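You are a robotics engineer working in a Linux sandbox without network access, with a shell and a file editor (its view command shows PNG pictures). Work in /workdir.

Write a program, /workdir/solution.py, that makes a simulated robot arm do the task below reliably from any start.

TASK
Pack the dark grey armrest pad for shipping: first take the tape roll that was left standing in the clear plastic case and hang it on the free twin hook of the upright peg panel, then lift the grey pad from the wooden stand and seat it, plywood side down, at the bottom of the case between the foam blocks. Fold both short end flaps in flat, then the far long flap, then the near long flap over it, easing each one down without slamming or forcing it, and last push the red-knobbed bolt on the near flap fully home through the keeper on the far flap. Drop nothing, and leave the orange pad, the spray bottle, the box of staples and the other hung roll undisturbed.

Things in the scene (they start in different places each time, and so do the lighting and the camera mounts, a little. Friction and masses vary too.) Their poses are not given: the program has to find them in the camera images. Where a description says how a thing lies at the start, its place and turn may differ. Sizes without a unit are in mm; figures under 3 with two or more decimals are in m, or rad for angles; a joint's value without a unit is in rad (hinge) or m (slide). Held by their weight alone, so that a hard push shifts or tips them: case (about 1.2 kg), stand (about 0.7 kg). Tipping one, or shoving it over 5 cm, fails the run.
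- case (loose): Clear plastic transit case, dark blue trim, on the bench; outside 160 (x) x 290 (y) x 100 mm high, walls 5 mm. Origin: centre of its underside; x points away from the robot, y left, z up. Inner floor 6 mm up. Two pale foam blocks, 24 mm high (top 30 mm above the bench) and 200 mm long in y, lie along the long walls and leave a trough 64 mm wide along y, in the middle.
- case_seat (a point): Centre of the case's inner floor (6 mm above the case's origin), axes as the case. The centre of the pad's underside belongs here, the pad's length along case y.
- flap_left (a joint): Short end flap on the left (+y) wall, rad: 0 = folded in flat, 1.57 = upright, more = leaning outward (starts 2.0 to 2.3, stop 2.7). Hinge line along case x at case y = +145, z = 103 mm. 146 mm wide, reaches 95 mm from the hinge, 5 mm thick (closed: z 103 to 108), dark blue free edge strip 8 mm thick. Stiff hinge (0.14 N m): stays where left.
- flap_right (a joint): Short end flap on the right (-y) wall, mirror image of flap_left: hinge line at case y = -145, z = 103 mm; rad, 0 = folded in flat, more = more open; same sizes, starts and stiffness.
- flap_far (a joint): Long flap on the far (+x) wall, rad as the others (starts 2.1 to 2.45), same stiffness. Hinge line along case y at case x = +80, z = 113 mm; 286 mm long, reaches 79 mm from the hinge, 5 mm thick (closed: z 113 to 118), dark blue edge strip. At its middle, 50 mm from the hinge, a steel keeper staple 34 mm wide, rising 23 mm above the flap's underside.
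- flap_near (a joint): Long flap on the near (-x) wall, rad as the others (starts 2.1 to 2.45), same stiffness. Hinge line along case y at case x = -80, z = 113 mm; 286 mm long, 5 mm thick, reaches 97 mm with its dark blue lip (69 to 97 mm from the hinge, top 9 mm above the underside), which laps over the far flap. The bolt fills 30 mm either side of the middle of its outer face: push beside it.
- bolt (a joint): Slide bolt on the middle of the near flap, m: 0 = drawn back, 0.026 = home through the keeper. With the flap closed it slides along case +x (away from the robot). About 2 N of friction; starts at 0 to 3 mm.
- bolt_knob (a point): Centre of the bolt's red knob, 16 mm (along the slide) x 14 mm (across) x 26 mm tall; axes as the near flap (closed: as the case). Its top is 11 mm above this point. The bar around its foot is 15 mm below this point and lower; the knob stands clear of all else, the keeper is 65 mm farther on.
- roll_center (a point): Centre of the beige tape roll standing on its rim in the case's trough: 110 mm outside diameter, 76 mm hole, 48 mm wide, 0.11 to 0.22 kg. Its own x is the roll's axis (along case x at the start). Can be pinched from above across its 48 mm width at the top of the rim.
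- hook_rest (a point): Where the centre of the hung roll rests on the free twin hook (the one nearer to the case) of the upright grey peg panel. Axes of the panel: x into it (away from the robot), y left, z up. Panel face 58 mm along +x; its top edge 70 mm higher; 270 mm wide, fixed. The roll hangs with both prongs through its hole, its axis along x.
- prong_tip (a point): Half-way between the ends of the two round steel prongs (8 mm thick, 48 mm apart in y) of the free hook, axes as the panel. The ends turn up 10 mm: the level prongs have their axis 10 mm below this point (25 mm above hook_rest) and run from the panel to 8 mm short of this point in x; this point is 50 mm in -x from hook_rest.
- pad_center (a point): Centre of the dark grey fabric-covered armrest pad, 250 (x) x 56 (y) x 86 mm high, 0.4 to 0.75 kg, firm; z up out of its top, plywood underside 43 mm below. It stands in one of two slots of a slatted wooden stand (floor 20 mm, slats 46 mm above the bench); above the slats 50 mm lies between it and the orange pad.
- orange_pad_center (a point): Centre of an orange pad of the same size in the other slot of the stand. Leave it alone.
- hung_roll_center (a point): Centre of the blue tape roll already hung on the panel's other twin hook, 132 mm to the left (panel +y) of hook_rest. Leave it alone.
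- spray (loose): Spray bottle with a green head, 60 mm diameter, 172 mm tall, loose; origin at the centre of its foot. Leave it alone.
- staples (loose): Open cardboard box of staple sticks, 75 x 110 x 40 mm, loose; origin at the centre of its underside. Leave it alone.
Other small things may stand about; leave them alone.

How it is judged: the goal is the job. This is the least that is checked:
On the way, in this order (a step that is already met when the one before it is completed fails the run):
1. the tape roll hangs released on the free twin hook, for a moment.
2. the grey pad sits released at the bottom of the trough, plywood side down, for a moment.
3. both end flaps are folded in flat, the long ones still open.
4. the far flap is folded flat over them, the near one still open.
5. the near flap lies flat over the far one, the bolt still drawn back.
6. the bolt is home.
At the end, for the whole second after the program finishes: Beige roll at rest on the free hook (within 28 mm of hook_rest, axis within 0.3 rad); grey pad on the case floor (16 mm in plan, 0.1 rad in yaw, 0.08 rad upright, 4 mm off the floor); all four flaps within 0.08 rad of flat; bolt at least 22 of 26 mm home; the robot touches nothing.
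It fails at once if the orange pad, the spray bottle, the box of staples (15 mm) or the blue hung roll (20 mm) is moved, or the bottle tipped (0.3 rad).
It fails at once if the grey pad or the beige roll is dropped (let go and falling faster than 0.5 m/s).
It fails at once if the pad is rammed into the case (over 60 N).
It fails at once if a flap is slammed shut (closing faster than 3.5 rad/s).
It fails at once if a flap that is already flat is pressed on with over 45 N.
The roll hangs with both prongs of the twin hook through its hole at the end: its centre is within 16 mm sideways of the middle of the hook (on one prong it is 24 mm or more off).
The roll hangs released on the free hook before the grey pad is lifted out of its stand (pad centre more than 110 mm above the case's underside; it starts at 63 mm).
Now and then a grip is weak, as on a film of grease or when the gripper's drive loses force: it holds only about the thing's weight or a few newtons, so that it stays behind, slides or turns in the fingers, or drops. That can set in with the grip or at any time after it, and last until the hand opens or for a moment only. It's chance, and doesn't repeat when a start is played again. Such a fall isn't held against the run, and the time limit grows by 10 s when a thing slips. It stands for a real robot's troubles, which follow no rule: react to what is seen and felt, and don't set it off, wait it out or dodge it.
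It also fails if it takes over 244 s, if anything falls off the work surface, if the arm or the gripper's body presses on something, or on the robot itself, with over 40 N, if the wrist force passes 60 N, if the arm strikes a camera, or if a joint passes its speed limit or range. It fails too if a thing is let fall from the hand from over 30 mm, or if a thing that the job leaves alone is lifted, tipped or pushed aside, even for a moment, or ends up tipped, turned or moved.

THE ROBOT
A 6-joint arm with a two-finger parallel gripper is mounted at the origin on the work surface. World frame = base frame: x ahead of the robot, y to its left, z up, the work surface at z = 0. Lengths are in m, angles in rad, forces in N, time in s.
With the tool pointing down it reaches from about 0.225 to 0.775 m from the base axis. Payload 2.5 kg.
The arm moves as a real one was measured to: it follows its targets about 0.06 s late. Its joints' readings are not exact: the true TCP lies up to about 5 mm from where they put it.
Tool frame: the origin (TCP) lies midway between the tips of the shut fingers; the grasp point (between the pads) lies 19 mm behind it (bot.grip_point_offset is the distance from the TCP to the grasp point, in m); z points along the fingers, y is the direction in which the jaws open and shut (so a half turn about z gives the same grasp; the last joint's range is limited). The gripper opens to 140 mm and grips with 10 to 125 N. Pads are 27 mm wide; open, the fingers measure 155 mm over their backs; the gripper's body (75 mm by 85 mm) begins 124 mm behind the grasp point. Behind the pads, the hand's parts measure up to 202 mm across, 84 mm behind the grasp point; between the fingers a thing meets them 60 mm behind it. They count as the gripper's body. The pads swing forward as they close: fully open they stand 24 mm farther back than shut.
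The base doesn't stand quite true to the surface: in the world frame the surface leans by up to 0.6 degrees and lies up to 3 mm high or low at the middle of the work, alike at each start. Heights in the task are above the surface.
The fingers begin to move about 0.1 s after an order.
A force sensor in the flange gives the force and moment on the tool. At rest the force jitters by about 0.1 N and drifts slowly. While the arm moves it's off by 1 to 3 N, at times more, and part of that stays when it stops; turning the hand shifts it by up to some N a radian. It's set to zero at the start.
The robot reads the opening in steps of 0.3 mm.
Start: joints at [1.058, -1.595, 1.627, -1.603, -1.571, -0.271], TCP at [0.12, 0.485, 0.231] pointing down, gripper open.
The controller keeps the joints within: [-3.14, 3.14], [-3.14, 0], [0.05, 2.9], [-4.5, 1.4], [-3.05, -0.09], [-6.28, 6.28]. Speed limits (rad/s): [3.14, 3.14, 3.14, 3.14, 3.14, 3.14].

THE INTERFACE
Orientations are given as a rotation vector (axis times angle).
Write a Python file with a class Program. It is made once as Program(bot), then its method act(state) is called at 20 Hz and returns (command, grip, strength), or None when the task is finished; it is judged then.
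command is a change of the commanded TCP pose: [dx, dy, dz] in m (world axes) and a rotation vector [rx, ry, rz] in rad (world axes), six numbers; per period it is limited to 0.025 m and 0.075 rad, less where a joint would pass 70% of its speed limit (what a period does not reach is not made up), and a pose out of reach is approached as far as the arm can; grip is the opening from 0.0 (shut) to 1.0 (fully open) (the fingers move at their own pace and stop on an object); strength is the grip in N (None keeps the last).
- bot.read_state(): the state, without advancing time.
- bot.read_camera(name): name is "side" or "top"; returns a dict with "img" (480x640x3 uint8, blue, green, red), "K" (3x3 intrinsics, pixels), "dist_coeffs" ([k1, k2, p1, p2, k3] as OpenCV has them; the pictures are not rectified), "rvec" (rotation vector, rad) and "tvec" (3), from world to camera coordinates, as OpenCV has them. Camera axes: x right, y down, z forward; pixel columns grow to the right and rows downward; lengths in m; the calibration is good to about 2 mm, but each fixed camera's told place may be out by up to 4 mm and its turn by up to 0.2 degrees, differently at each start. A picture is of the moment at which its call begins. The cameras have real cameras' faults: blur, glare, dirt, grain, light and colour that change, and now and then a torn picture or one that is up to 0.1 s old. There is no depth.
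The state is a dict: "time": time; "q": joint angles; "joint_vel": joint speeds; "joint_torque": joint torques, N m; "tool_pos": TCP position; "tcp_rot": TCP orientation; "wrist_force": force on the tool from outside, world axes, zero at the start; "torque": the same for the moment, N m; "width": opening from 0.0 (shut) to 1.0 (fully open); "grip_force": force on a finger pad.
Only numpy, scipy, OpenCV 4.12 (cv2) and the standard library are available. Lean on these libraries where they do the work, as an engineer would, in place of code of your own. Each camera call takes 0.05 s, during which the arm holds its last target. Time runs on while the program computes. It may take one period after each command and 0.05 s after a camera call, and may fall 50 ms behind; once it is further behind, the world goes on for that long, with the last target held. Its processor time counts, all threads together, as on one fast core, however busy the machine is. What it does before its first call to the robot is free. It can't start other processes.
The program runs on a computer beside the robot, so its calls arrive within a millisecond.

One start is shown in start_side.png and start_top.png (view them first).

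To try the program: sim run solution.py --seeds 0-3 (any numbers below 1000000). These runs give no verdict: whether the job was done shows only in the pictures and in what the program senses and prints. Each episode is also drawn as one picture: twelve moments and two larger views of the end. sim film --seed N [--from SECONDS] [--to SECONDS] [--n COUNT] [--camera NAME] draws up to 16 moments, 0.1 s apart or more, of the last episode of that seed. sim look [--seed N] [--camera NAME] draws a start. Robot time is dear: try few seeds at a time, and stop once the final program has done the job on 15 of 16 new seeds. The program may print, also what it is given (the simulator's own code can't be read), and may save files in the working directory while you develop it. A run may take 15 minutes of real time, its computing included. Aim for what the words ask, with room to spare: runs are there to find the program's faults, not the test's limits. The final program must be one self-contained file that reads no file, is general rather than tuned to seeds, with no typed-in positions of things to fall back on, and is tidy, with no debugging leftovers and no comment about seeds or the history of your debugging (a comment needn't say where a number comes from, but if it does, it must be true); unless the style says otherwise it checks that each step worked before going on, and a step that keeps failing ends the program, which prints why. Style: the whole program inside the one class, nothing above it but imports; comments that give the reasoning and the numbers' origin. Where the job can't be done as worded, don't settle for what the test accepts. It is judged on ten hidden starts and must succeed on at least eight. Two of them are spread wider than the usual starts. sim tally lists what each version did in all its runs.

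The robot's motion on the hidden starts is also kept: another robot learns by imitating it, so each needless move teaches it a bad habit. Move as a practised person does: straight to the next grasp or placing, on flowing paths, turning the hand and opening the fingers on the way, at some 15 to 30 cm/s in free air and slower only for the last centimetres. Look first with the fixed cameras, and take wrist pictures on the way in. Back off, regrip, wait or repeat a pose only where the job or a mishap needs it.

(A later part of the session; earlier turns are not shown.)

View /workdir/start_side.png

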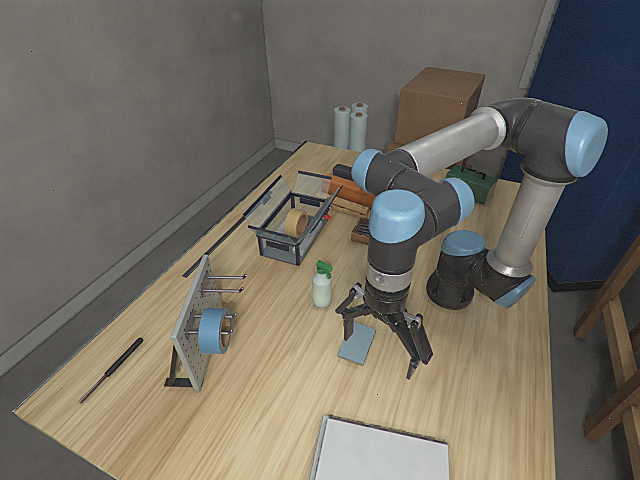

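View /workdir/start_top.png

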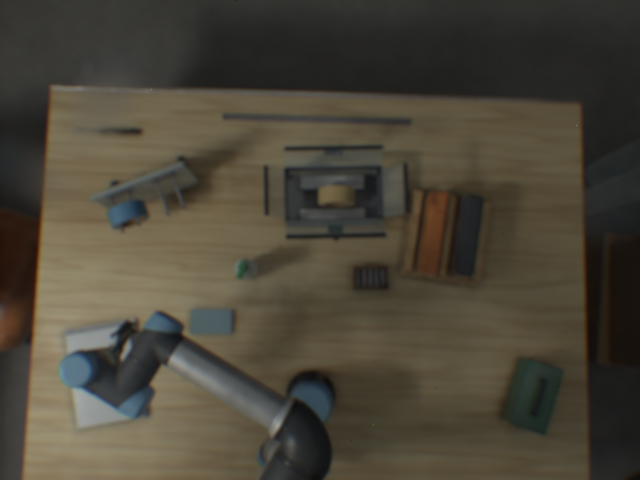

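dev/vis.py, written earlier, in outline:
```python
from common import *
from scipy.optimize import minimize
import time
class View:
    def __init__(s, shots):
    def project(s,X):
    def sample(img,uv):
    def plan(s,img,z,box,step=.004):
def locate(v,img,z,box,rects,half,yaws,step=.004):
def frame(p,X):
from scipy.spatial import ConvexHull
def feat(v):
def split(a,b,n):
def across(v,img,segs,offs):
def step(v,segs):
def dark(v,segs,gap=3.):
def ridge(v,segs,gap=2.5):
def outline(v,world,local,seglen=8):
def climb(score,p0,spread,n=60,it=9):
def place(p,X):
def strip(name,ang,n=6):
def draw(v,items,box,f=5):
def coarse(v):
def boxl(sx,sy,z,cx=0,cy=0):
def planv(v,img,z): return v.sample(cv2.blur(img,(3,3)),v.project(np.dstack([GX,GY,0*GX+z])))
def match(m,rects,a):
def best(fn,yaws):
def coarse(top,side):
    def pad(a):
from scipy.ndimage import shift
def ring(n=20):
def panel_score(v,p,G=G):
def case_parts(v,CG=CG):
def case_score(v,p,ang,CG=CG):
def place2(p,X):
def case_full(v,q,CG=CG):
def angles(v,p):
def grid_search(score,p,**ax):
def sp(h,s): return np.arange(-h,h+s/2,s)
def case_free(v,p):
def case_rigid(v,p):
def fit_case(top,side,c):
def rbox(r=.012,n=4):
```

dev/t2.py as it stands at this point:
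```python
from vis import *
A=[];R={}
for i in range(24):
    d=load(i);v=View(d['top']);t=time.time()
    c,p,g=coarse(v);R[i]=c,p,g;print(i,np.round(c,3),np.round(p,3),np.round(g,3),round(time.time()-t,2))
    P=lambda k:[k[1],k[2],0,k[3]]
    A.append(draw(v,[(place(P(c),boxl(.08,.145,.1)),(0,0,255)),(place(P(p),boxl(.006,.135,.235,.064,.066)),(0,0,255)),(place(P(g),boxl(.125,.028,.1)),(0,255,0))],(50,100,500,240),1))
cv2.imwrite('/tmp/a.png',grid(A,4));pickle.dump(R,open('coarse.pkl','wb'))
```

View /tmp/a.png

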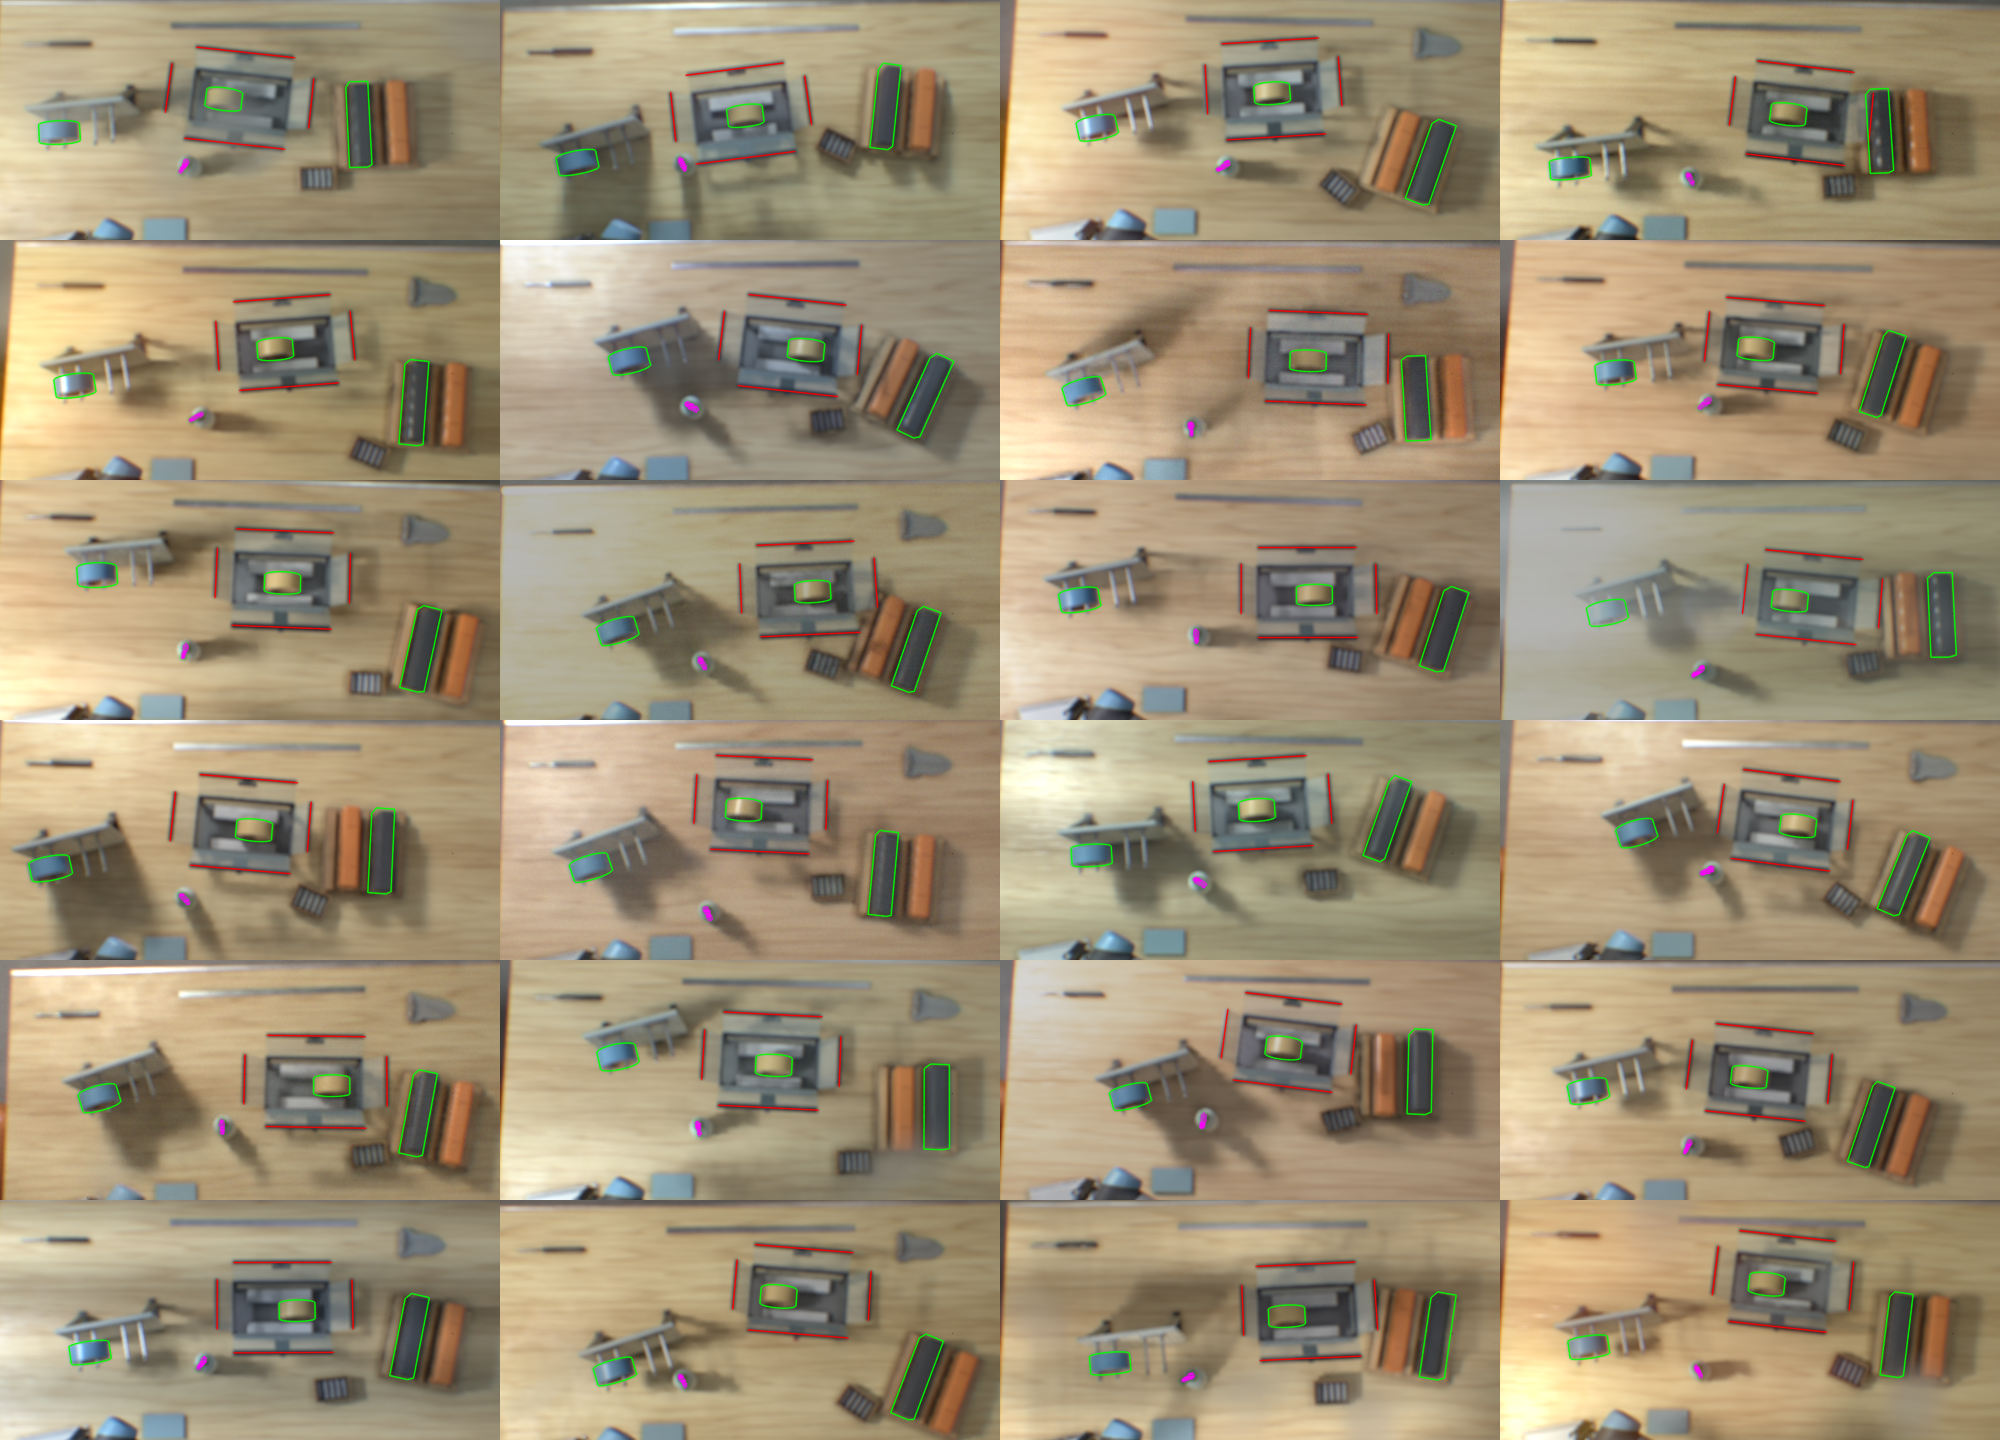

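```bash
cd /workdir; cat > dev/go.sh <<'E'
#!/bin/bash
cd /workdir; cat solution.py dev/wrap.py > trial.py; sim run trial.py --seeds $1
E
chmod +x dev/go.sh; touch dev/PICS; time dev/go.sh 2
```

```text
seed 2: ran (15.87 s, 0.17 s of it while the program computed)
  peaks (forces smoothed over 0.04 s; joint_speed as a share of its limit): {'wrist_N': 50.38, 'joint_speed': 0.33}
  printed:
    0.00 survey | w 140.0 gf 0 F [0. 0. 0.]
    082021_785 case [ 0.5677 -0.0916  0.     -0.1011] panel [0.4027 0.4279 0.     0.1456] pad [ 0.5262 -0.3407  0.063   0.0481] roll [ 0.5722 -0.0597  0.061  -0.1011] [2.1891 2.2384 2.2297 2.4233]
    4.08 at roll | w 84.9 gf 0 F [ 1.7 -0.4 -1. ]
    5.33 pinched True | w 46.9 gf 39 F [ 1.2 -0.2  2.6]
    8.68 before hook | w 46.9 gf 40 F [ 0.5  1.1 -2.8]
    9.97 on hook True [-0.003  -0.0001  0.2062] | w 46.9 gf 40 F [ 1.  -1.3 -0.3]
    10.32 released | w 67.1 gf 0 F [ 0.5 -0.1 -0.7]
    Stopped: the hand ran into something
seed 2 drawn, picture: /workdir/pics/film_25_2.png
1 run

real	1m4.366s
user	0m0.073s
sys	0m0.025s
```

View /workdir/pics/film_25_2.png

```bash
cd /workdir/dev; cat > runlib.py <<'E'
from vis import *
import sys;sys.path.insert(0,'/workdir')
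from scipy.spatial.transform import Rotation
np.set_printoptions(suppress=True,linewidth=220,precision=3)
def run(k=-1):
    fs=sorted(glob.glob('/workdir/data/run_*'),key=__import__('os').path.getmtime)
    f=fs[k] if isinstance(k,int) else [x for x in fs if k in x][0]
    return pickle.load(open(f,'rb'))
def table(r,t0,t1,every=1):
    for s,tg,op in r['log'][::every]:
        if t0<=s['time']<=t1: print('%.2f'%s['time'],(s['tool_pos']*1000).round(1),((tg[:3]-s['tool_pos'])*1000).round(1),'w %.1f/%.0f gf %.0f'%(s['width']*140,op*1000,s['grip_force']),s['wrist_force'].round(1),s['torque'].round(2))
def crops(r,out='/tmp/a.png',f=3,n=4,sel=None,h=80):
    L=[]
    for t,tag,name,c,s in r['pics']:
        if tag=='look' and t<.1 or (sel and not sel(tag,name)): continue
        u=proj(c,s['tool_pos'])[0].astype(int);im=cv2.copyMakeBorder(c['img'],h,h,h,h,0)[u[1]:u[1]+2*h,u[0]:u[0]+2*h]
        im=cv2.resize(np.clip(im*(130/np.median(im)),0,255).astype(np.uint8),None,fx=f,fy=f,interpolation=cv2.INTER_CUBIC)
        p=(proj(c,s['tool_pos'])[0]-u+h+.5)*f-.5;cv2.circle(im,tuple(p.round().astype(int).tolist()),2,(0,0,255),-1)
        cv2.putText(im,'%s %.1f'%(tag,t),(5,18),0,.6,(0,255,255),2);L.append(im)
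    cv2.imwrite(out,grid(L,n))
E
python3 -c "
from runlib import *
r=run();crops(r);table(r,0,16,2)"
```

View /tmp/a.png

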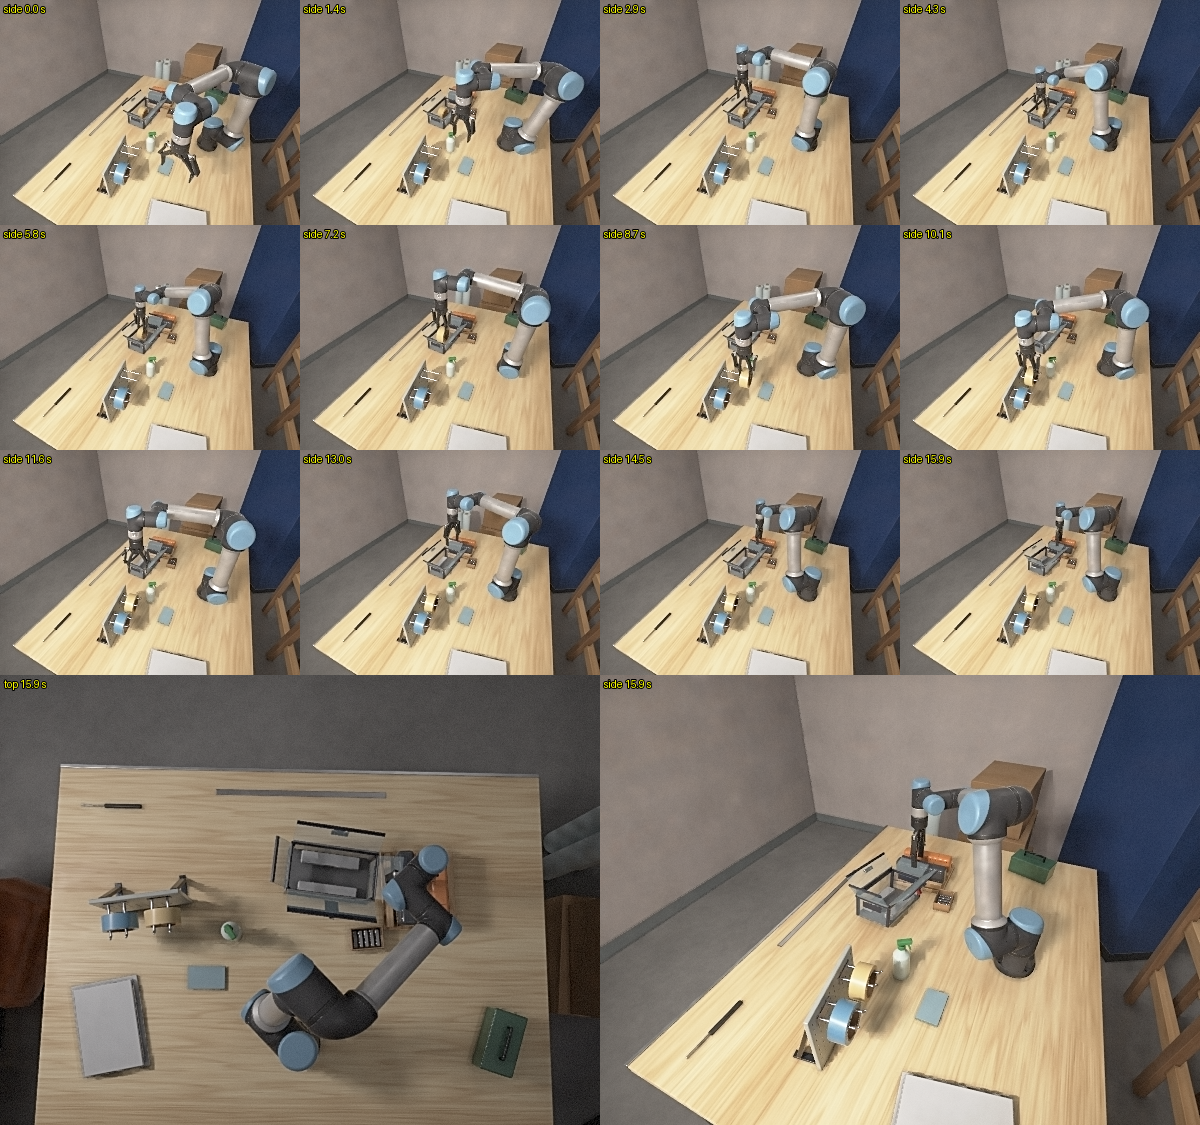

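```text
0.00 [119.7 485.5 231.2] [ 0.7 -0.8  0.2] w 140.0/85 gf 0 [0. 0. 0.] [-0.  0.  0.]
0.53 [120.5 484.4 231.4] [ 5.4 -6.5  1.6] w 140.0/85 gf 0 [-0.8  0.3 -0.1] [ 0.12  0.09 -0.01]
0.62 [125.6 478.2 232.8] [ 11.4 -13.6   3.4] w 117.5/85 gf 0 [-0.   2.  -0.1] [0.14 0.13 0.  ]
0.72 [136.4 465.3 235.9] [ 16.9 -20.3   4.9] w 92.6/85 gf 0 [-1.3 -0.2 -0.1] [ 0.14  0.1  -0.02]
0.82 [152.2 446.4 240.4] [ 18.5 -22.3   5.4] w 84.9/85 gf 0 [0.5 0.1 1.2] [ 0.03  0.02 -0.  ]
0.93 [169.6 425.5 245.5] [ 18.4 -22.3   5.3] w 84.9/85 gf 0 [-0.3 -0.6  0.7] [-0.01  0.   -0.01]
1.02 [187.1 404.5 250.5] [ 18.4 -22.3   5. ] w 84.9/85 gf 0 [ 0.3 -0.   1.3] [-0.   -0.   -0.01]
1.12 [204.5 383.5 255.2] [ 18.5 -22.4   4.2] w 84.9/85 gf 0 [ 0.1 -0.7  0.8] [-0.02 -0.   -0.01]
1.23 [222.  362.4 259.2] [ 18.5 -22.5   3.3] w 84.9/85 gf 0 [-1.3 -1.2  1. ] [-0.02 -0.02  0.01]
1.32 [239.6 341.3 262.4] [ 18.6 -22.6   2.3] w 84.9/85 gf 0 [-0.8 -1.2 -1.2] [-0.01 -0.   -0.01]
1.43 [257.2 320.1 264.7] [ 18.6 -22.6   1.5] w 84.9/85 gf 0 [ 0.6 -1.9 -2. ] [ 0.01  0.02 -0.01]
1.52 [274.8 298.8 266.1] [ 18.6 -22.7   0.6] w 84.9/85 gf 0 [ 1.2  0.2 -2. ] [-0.01  0.01 -0.01]
1.62 [292.5 277.5 266.7] [ 18.7 -22.7  -0.3] w 84.9/85 gf 0 [-0.1 -1.  -1.6] [ 0.    0.01 -0.02]
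1.73 [310.2 256.2 266.5] [ 18.6 -22.7  -1.1] w 84.9/85 gf 0 [ 0.3 -1.4 -1.8] [-0.01  0.02 -0.01]
1.82 [327.8 234.9 265.4] [ 18.6 -22.7  -1.2] w 84.9/85 gf 0 [ 1.4  0.1 -1.2] [-0.01 -0.   -0.01]
1.93 [345.5 213.6 264.4] [ 18.7 -22.7  -1.2] w 84.9/85 gf 0 [-1.9 -0.5  0.1] [-0.02  0.01 -0.  ]
2.02 [363.1 192.3 263.2] [ 18.7 -22.7  -1.2] w 84.9/85 gf 0 [-0.9  0.9 -0.4] [-0.02  0.02  0.  ]
2.12 [380.8 171.1 262.1] [ 18.7 -22.7  -1.2] w 84.9/85 gf 0 [-0.3  0.5 -0.4] [-0.02  0.    0.  ]
2.23 [398.5 149.8 261. ] [ 18.7 -22.7  -1.2] w 84.9/85 gf 0 [-0.5  0.9 -1.1] [ 0.    0.01 -0.02]
2.33 [416.1 128.5 259.9] [ 18.7 -22.7  -1.2] w 84.9/85 gf 0 [ 0.   0.5 -0.4] [-0.02 -0.01 -0.  ]
2.42 [433.8 107.2 258.8] [ 18.7 -22.7  -1.2] w 84.9/85 gf 0 [-1.3  1.6  0.4] [-0.01  0.   -0.01]
2.52 [451.4  85.9 257.7] [ 18.7 -22.7  -1.2] w 84.9/85 gf 0 [-0.4 -0.3  0.6] [-0.02  0.01  0.01]
2.62 [469.1  64.6 256.6] [ 18.7 -22.7  -1.2] w 84.9/85 gf 0 [ 0.4 -1.   0. ] [-0.02  0.03 -0.01]
2.73 [486.8  43.3 255.4] [ 18.7 -22.7  -1.2] w 84.9/85 gf 0 [ 1.8  1.5 -1.8] [-0.02  0.04  0.01]
2.83 [504.4  22.1 254.3] [ 18.7 -22.7  -1.2] w 84.9/85 gf 0 [-2.5 -0.  -1.9] [-0.02  0.01  0.01]
2.92 [522.1   0.8 253.2] [ 18.6 -22.5  -2.9] w 84.9/85 gf 0 [-0.9  1.7 -0.8] [-0.02  0.03 -0.  ]
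3.02 [539.7 -20.3 250.4] [ 15.5 -18.9  -9.5] w 84.9/85 gf 0 [ 0.9 -1.5  0.3] [-0.08 -0.03 -0.  ]
3.12 [554.5 -38.2 241.5] [ 10.5 -12.8 -15.8] w 84.9/85 gf 0 [ 0.5 -1.2  0.3] [-0.14 -0.08  0.  ]
3.23 [564.5 -50.4 226.6] [  6.2  -7.5 -23. ] w 84.9/85 gf 0 [ 1.1 -1.6  0.9] [-0.13 -0.08  0.01]
3.33 [570.6 -57.6 204.9] [  1.6  -2.  -26.6] w 84.9/85 gf 0 [ 1.7 -1.9  1.1] [-0.12 -0.08 -0.  ]
3.42 [572.1 -59.7 179.7] [  0.1   0.1 -23.2] w 84.9/85 gf 0 [-0.3 -1.2 -0.3] [-0.06 -0.01 -0.01]
3.52 [572.2 -59.7 157.7] [ -0.    0.1 -23. ] w 84.9/85 gf 0 [1.2 0.  1.1] [-0.01  0.01 -0.01]
3.62 [572.2 -59.7 136.2] [ -0.1   0.  -20. ] w 84.9/85 gf 0 [-0.4 -1.8 -0.2] [-0.02  0.    0.  ]
3.73 [571.9 -59.6 117.3] [  0.2  -0.1 -12.1] w 84.9/85 gf 0 [-0.7 -1.  -0.5] [-0.02  0.02 -0.  ]
3.83 [572.  -59.6 105.5] [  0.2  -0.1 -10.3] w 84.9/85 gf 0 [-0.1  0.4  0.3] [-0.03  0.01  0.01]
3.92 [572.2 -59.7  95.8] [ -0.   -0.  -10.4] w 84.9/85 gf 0 [0.4 0.4 1.2] [-0.02  0.01 -0.01]
4.03 [572.1 -59.6  86.2] [ 0.1 -0.  -5.2] w 84.9/85 gf 0 [ 0.9 -1.  -1.7] [-0.01  0.02 -0.  ]
4.22 [572.1 -59.6  80.9] [ 0.1 -0.   0.1] w 84.9/85 gf 0 [ 0.2 -0.2  0.9] [-0.01 -0.01  0.  ]
4.33 [572.2 -59.7  81. ] [0. 0. 0.] w 84.9/79 gf 0 [ 0.4 -0.4  0.6] [-0.02 -0.   -0.01]
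4.42 [572.2 -59.7  81. ] [-0.  0.  0.] w 82.2/73 gf 0 [ 0.2 -0.4  1.3] [-0.01  0.   -0.01]
4.53 [572.2 -59.6  81. ] [-0. -0.  0.] w 76.2/67 gf 0 [ 0.7 -0.2  0.9] [-0.  0. -0.]
4.62 [572.2 -59.7  81. ] [-0. -0. -0.] w 70.1/61 gf 0 [ 0.7 -0.1  0.9] [-0.03  0.01 -0.01]
4.72 [572.2 -59.6  81. ] [-0. -0.  0.] w 64.1/55 gf 0 [ 0.7 -0.3  1.2] [-0.02 -0.   -0.01]
4.83 [572.1 -59.7  81. ] [ 0.  0. -0.] w 58.1/49 gf 0 [0.2 0.  1.4] [ 0.    0.18 -0.01]
4.92 [572.1 -59.7  81. ] [0. 0. 0.] w 52.1/43 gf 0 [ 0.2 -0.4  1.9] [-0.    0.22 -0.01]
5.03 [572.1 -59.7  81.2] [-0.3  0.1 -0.2] w 47.1/37 gf 31 [-1.5  0.3  4.9] [ 0.13  0.97 -0.03]
5.12 [571.9 -59.6  81.2] [-0.3  0.  -0.2] w 46.9/0 gf 39 [ 0.5 -0.1  2.9] [0.04 0.13 0.01]
5.22 [571.8 -59.6  81.2] [-0.2  0.  -0.2] w 46.9/0 gf 39 [ 0.9 -0.   2.1] [-0.01 -0.24  0.01]
5.33 [571.8 -59.6  81.2] [-0.2  0.   0.9] w 46.9/0 gf 39 [ 1.2 -0.2  2.6] [ 0.   -0.22  0.01]
5.53 [571.3 -59.5  82.1] [ 0.2 -0.1  8.8] w 46.9/0 gf 40 [-0.9  0.1 -3. ] [ 0.01  0.03 -0.  ]
5.62 [571.1 -59.5  90.1] [ 0.4 -0.1 18.6] w 46.9/0 gf 40 [-0.  -0.2 -2.7] [ 0.    0.01 -0.  ]
5.72 [571.1 -59.5 107.2] [ 0.4 -0.1 27.5] w 46.9/0 gf 40 [ 1.3 -0.7 -2.4] [ 0.02  0.03 -0.01]
5.83 [571.3 -59.5 132.4] [ 0.2 -0.1 29.9] w 46.9/0 gf 40 [ 0.3 -0.2 -1.9] [ 0.01 -0.02  0.  ]
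5.92 [571.6 -59.6 160.4] [-0.  -0.  29.7] w 46.9/0 gf 40 [-1.  -2.5 -1.1] [ 0.01  0.01 -0.01]
6.03 [571.6 -59.6 188.3] [-0.1  0.1 29.6] w 46.9/0 gf 40 [ 0.4  0.4 -0.8] [-0.    0.03 -0.  ]
6.12 [571.4 -59.3 216. ] [-2.   3.5 29.2] w 46.9/0 gf 40 [ 0.4 -1.1 -1.3] [-0.09 -0.04 -0.  ]
6.22 [569.6 -56.  243.3] [-5.3  9.7 25.6] w 46.9/0 gf 40 [ 0.5 -1.1 -1.6] [-0.18 -0.07 -0.  ]
6.33 [564.8 -46.9 267.3] [-8.6 15.6 18.3] w 46.9/0 gf 40 [ 0.4 -0.5 -1. ] [-0.15 -0.06 -0.  ]
6.42 [556.8 -32.3 284.4] [-12.   22.   11.7] w 46.9/0 gf 40 [ 1.1 -2.1 -1.4] [-0.16 -0.08 -0.01]
6.53 [545.7 -11.8 295.2] [-13.9  25.4   4.7] w 46.9/0 gf 40 [ 2.1 -2.1 -1.9] [-0.09 -0.03  0.  ]
6.62 [532.7  12.1 299.6] [-14.2  25.8   0.4] w 46.9/0 gf 40 [-0.4 -1.8 -0.9] [-0.01 -0.01  0.  ]
6.72 [519.4  36.5 300. ] [-14.1  25.7   0. ] w 46.9/0 gf 40 [ 1.8  2.  -2.5] [ 0.    0.01 -0.  ]
6.83 [506.2  60.8 299.9] [-14.   25.7   0.1] w 46.9/0 gf 40 [ 2.2  0.1 -0.6] [ 0.01 -0.   -0.01]
6.92 [493.   85.  299.9] [-14.   25.7   0.1] w 46.9/0 gf 40 [ 1.1 -0.7  0.5] [-0.    0.   -0.02]
7.03 [479.8 109.3 299.9] [-14.   25.7   0.1] w 46.9/0 gf 40 [ 1.   1.4 -2.2] [0.01 0.01 0.  ]
7.12 [466.6 133.6 299.9] [-14.   25.7   0.1] w 46.9/0 gf 40 [ 2.4  0.3 -1.1] [ 0.   -0.01  0.01]
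7.22 [453.4 157.8 299.9] [-14.   25.7   0.1] w 46.9/0 gf 40 [ 0.6 -0.3 -2. ] [ 0.01  0.01 -0.01]
7.33 [440.2 182.1 299.9] [-14.   25.7   0.1] w 46.9/0 gf 40 [-1.2  0.4 -2. ] [-0.01  0.    0.02]
7.42 [427.  206.3 299.9] [-14.   25.7   0.1] w 46.9/0 gf 40 [-0.4 -2.5 -2.7] [ 0.02  0.02 -0.02]
7.53 [413.8 230.6 299.9] [-14.   25.7   0.1] w 46.9/0 gf 40 [1.8 0.3 0.2] [ 0.   -0.02  0.  ]
7.62 [400.6 254.9 299.9] [-14.   25.7   0.1] w 46.9/0 gf 40 [ 0.6 -0.7 -1.4] [ 0.   -0.01 -0.  ]
7.72 [387.5 279.1 299.9] [-14.   25.7   0.1] w 46.9/0 gf 40 [-0.4 -1.3 -3.9] [ 0.    0.01 -0.  ]
7.83 [374.3 303.4 299.9] [-14.   25.8   0.1] w 46.9/0 gf 40 [-1.  -1.8 -0.2] [ 0.01 -0.01 -0.02]
7.92 [361.1 327.7 299.9] [-14.   25.8   0.1] w 46.9/0 gf 40 [-1.  -0.7 -0.6] [0.01 0.   0.  ]
8.03 [347.9 351.9 299.9] [-13.9  25.5  -1.3] w 46.9/0 gf 40 [-0.5  0.2 -0.8] [ 0.01 -0.01 -0.  ]
8.12 [335.1 375.8 298.5] [-11.   19.9  -7.8] w 46.9/0 gf 40 [0.  1.3 1.8] [ 0.17  0.06 -0.01]
8.22 [324.8 394.6 291. ] [ -7.1  12.9 -14.4] w 46.9/0 gf 40 [-1.1 -0.2 -0.5] [ 0.2   0.1  -0.02]
8.32 [318.2 406.9 277.3] [ -4.    7.  -21.9] w 46.9/0 gf 40 [-0.2  1.1 -0.3] [0.15 0.07 0.01]
8.43 [314.5 413.5 257.1] [ -0.8   1.4 -19.8] w 46.9/0 gf 40 [ 1.3 -0.1 -1.8] [ 0.18  0.08 -0.01]
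8.53 [313.4 414.8 238. ] [  0.3   0.1 -13.6] w 46.9/0 gf 40 [ 0.7 -0.4 -2.5] [ 0.04  0.   -0.  ]
8.62 [313.4 414.7 225. ] [ 0.3  0.1 -5. ] w 46.9/0 gf 40 [ 0.  -0.4 -3.3] [ 0.01 -0.03  0.  ]
8.82 [313.7 414.8 219.8] [4.3 0.7 0.1] w 46.9/0 gf 40 [ 0.2 -0.5 -1.9] [-0.01  0.09  0.  ]
8.93 [317.7 415.5 219.8] [ 9.2  1.3 -0.1] w 46.9/0 gf 40 [-0.6  0.1 -2.3] [-0.02  0.14  0.  ]
9.03 [326.3 416.7 219.6] [ 9.6  1.4 -0.2] w 46.9/0 gf 40 [-1.1 -1.1 -2.2] [ 0.01 -0.   -0.01]
9.12 [335.3 418.  219.4] [ 9.5  1.4 -0.1] w 46.9/0 gf 40 [ 0.7 -1.6 -2.3] [ 0.02 -0.01 -0.02]
9.22 [344.2 419.3 219.1] [ 9.5  1.4 -0.1] w 46.9/0 gf 40 [ 0.9 -0.2 -3.8] [0.01 0.   0.  ]
9.32 [353.1 420.6 218.9] [ 9.5  1.4 -0.1] w 46.9/0 gf 40 [ 0.6  0.2 -1.5] [ 0.02 -0.02 -0.  ]
9.43 [362.  421.9 218.7] [ 9.5  1.4 -0.1] w 46.9/0 gf 40 [ 0.3  0.4 -0.8] [ 0.02 -0.02  0.01]
9.53 [370.9 423.2 218.5] [ 9.5  1.4 -0.1] w 46.9/0 gf 40 [-0.6 -1.3 -2.8] [ 0.01 -0.01 -0.01]
9.62 [379.8 424.5 218.3] [ 9.5  1.4 -0.1] w 46.9/0 gf 40 [-0.5 -0.1 -0.6] [ 0.01 -0.02  0.02]
9.72 [388.7 425.8 218.1] [ 8.7  1.3 -1.7] w 46.9/0 gf 40 [ 0.9 -0.7 -1.7] [ 0.01 -0.01  0.01]
9.82 [396.8 427.1 216.3] [ 2.9  0.4 -7.1] w 46.9/0 gf 40 [ 1.5 -0.3 -1.4] [ 0.02 -0.17  0.01]
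9.93 [399.7 427.4 209.6] [ 0.   0.1 -6.5] w 46.9/0 gf 40 [-0.4 -0.9 -2.2] [ 0.02 -0.08 -0.  ]
10.03 [399.7 427.8 204. ] [ 0.  -0.4  1.5] w 46.9/0 gf 40 [-0.6  5.6  2.9] [1.63 0.04 0.07]
10.12 [399.5 427.8 205. ] [ 0.2 -0.4  1.2] w 46.9/68 gf 40 [ 0.3  1.3 -1.4] [0.61 0.13 0.03]
10.22 [399.7 427.5 206.1] [ 0.  -0.1  0.1] w 46.9/68 gf 40 [ 0.5  0.4 -1.9] [0.2  0.02 0.01]
10.32 [399.7 427.4 206.2] [-0.  -0.   1.1] w 67.1/68 gf 0 [ 0.5 -0.1 -0.7] [-0.01  0.01 -0.01]
10.53 [399.6 427.3 207.4] [0.1 0.1 8.8] w 68.0/68 gf 0 [ 0.   0.3 -1.9] [-0.02 -0.    0.  ]
10.62 [399.5 427.2 215.5] [ 0.2  0.2 18.1] w 68.0/68 gf 0 [ 1.   0.5 -2.3] [-0.    0.02  0.01]
10.72 [399.6 427.3 232.2] [ 0.1  0.  21.4] w 68.0/68 gf 0 [-0.1  1.2 -1.1] [ 0.    0.   -0.01]
10.82 [399.8 427.1 252.4] [ 0.7 -4.1 20.3] w 68.0/68 gf 0 [-0.7 -0.3 -0.5] [ 0.06  0.02 -0.01]
10.93 [400.5 423.4 271.4] [  1.5 -10.2  12.4] w 68.0/68 gf 0 [0.1 0.2 1.6] [ 0.12  0.04 -0.01]
11.03 [402.1 413.8 283.2] [  2.7 -17.4   5.4] w 68.0/68 gf 0 [-0.7  1.1  1.5] [ 0.13  0.02 -0.01]
11.12 [404.8 397.5 288.2] [  4.  -25.2  -0.4] w 68.0/92 gf 0 [-0.8  2.4  1.8] [0.15 0.03 0.02]
11.22 [408.6 373.9 288. ] [  4.3 -27.   -1.1] w 77.8/92 gf 0 [ 0.2 -0.2  1.2] [-0. -0.  0.]
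11.32 [412.8 348.6 286.9] [  4.4 -26.9  -1.1] w 92.1/92 gf 0 [-1.2  0.1 -1. ] [-0.03  0.01  0.01]
11.43 [416.9 323.2 286. ] [  4.3 -26.8  -1.1] w 92.1/92 gf 0 [1.  2.1 0.3] [-0.02  0.02  0.  ]
11.53 [421.1 297.9 285. ] [  4.3 -26.8  -1.1] w 92.1/92 gf 0 [ 0.2  0.5 -2. ] [-0.02  0.02  0.02]
11.62 [425.3 272.6 284. ] [  4.3 -26.8  -1.1] w 92.1/92 gf 0 [ 1.9  1.3 -1.5] [-0.04  0.01  0.01]
11.72 [429.4 247.3 283. ] [  4.3 -26.8  -1.1] w 92.1/92 gf 0 [0.1 2.6 1.3] [-0.03  0.01  0.01]
11.82 [433.6 222.  282. ] [  4.3 -26.8  -1.1] w 92.1/92 gf 0 [-0.1 -0.6  0.2] [-0.01  0.01  0.  ]
11.93 [437.8 196.8 281. ] [  4.3 -26.8  -1.1] w 92.1/92 gf 0 [-0.2  1.5  0.8] [-0.02  0.    0.03]
12.03 [441.9 171.5 280. ] [  4.3 -26.8  -1.1] w 92.1/92 gf 0 [ 0.2  1.  -0.9] [-0.03  0.02 -0.  ]
12.12 [446.1 146.2 279.1] [  4.3 -26.9  -1.1] w 92.1/92 gf 0 [ 1.1  1.5 -2.1] [-0.03  0.02  0.02]
12.22 [450.3 120.9 278.1] [  4.3 -26.9  -1.1] w 92.1/92 gf 0 [2.5 0.  0. ] [-0.04  0.    0.02]
12.32 [454.5  95.6 277.1] [  4.3 -26.9  -1.1] w 92.1/92 gf 0 [0.3 1.5 0.4] [-0.02  0.02  0.02]
12.43 [458.6  70.3 276.1] [  4.3 -26.9  -1.1] w 92.1/92 gf 0 [-0.4  3.1  0.5] [-0.04 -0.    0.03]
12.53 [462.8  45.  275.1] [  4.3 -26.9  -1.1] w 92.1/92 gf 0 [-0.  -0.3 -0.7] [-0.03  0.01  0.03]
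12.62 [466.9  19.7 274.1] [  4.3 -26.9  -1. ] w 92.1/92 gf 0 [-1.  -0.1  1.2] [-0.02  0.01  0.03]
12.72 [471.1  -5.5 273.1] [  4.3 -26.9  -1.1] w 92.1/92 gf 0 [2.3 0.3 1.3] [-0.02  0.02  0.  ]
12.82 [475.3 -30.8 272.1] [  4.3 -26.9  -1.1] w 92.1/92 gf 0 [-0.2  3.7  0.8] [-0.03  0.    0.03]
12.93 [479.4 -56.1 271.1] [  4.3 -26.9  -1.1] w 92.1/92 gf 0 [-1.5  2.1 -0.1] [-0.01  0.02  0.01]
13.03 [483.6 -81.4 270.2] [  4.3 -26.9  -1.1] w 92.1/92 gf 0 [-0.7  2.5  1. ] [-0.03  0.02  0.01]
13.12 [ 487.8 -106.7  269.2] [  4.3 -26.9  -1.1] w 92.1/92 gf 0 [-0.2  2.4  1.1] [-0.02  0.01  0.03]
13.22 [ 491.9 -132.   268.2] [  4.3 -26.9  -1.1] w 92.1/92 gf 0 [-0.5  2.  -0.8] [-0.04  0.02  0.02]
13.32 [ 496.1 -157.3  267.2] [  4.3 -26.9  -1.1] w 92.1/92 gf 0 [ 0.   3.1 -0.8] [-0.02  0.03  0.01]
13.43 [ 500.2 -182.6  266.2] [  4.4 -26.9  -1.1] w 92.1/92 gf 0 [-1.2  1.7 -0.4] [-0.05  0.01  0.03]
13.53 [ 504.4 -207.9  265.2] [  4.4 -26.9  -1.1] w 92.1/92 gf 0 [ 0.2  3.2 -0.5] [-0.05  0.02  0.01]
13.62 [ 508.6 -233.2  264.2] [  4.4 -26.9  -1.1] w 92.1/92 gf 0 [-0.7  0.1  1.1] [-0.05  0.02  0.01]
13.72 [ 512.7 -258.5  263.2] [  4.3 -26.8  -2.4] w 92.1/92 gf 0 [-2.1  2.  -1.3] [-0.05  0.02  0.04]
13.82 [ 517.  -283.8  260.9] [  3.9 -24.6  -8.7] w 92.1/92 gf 0 [-0.7 -0.1  0.2] [-0.05  0.01  0.01]
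13.93 [ 520.8 -307.   252.8] [  2.8 -18.  -15.3] w 92.1/92 gf 0 [-0.9  2.1  2.1] [-0.18 -0.02  0.03]
14.03 [ 523.5 -324.1  238.3] [  1.9 -11.6 -22.1] w 92.1/92 gf 0 [-1.9  0.7  1.5] [-0.15 -0.02  0.03]
14.12 [ 525.4 -335.3  217.5] [  0.7  -5.1 -28.2] w 92.1/92 gf 0 [0.2 1.8 1.4] [-0.17 -0.01  0.02]
14.22 [ 526.1 -340.3  191.2] [  0.1  -0.4 -24.7] w 92.1/92 gf 0 [-2.3  1.  -1.1] [-0.15 -0.01  0.03]
14.32 [ 526.1 -340.8  167.7] [  0.1   0.1 -22.9] w 92.1/92 gf 0 [ 0.2  2.6 -1.2] [-0.04  0.01  0.01]
14.43 [ 526.4 -340.8  146.3] [ -0.2   0.1 -23.4] w 92.1/92 gf 1 [-0.5  1.1  3.9] [0.18 0.09 0.01]
14.53 [ 526.4 -341.   124.7] [ -0.2   0.3 -20.5] w 92.1/92 gf 2 [-3.2  0.5  4.4] [-0.15  0.14  0.05]
```

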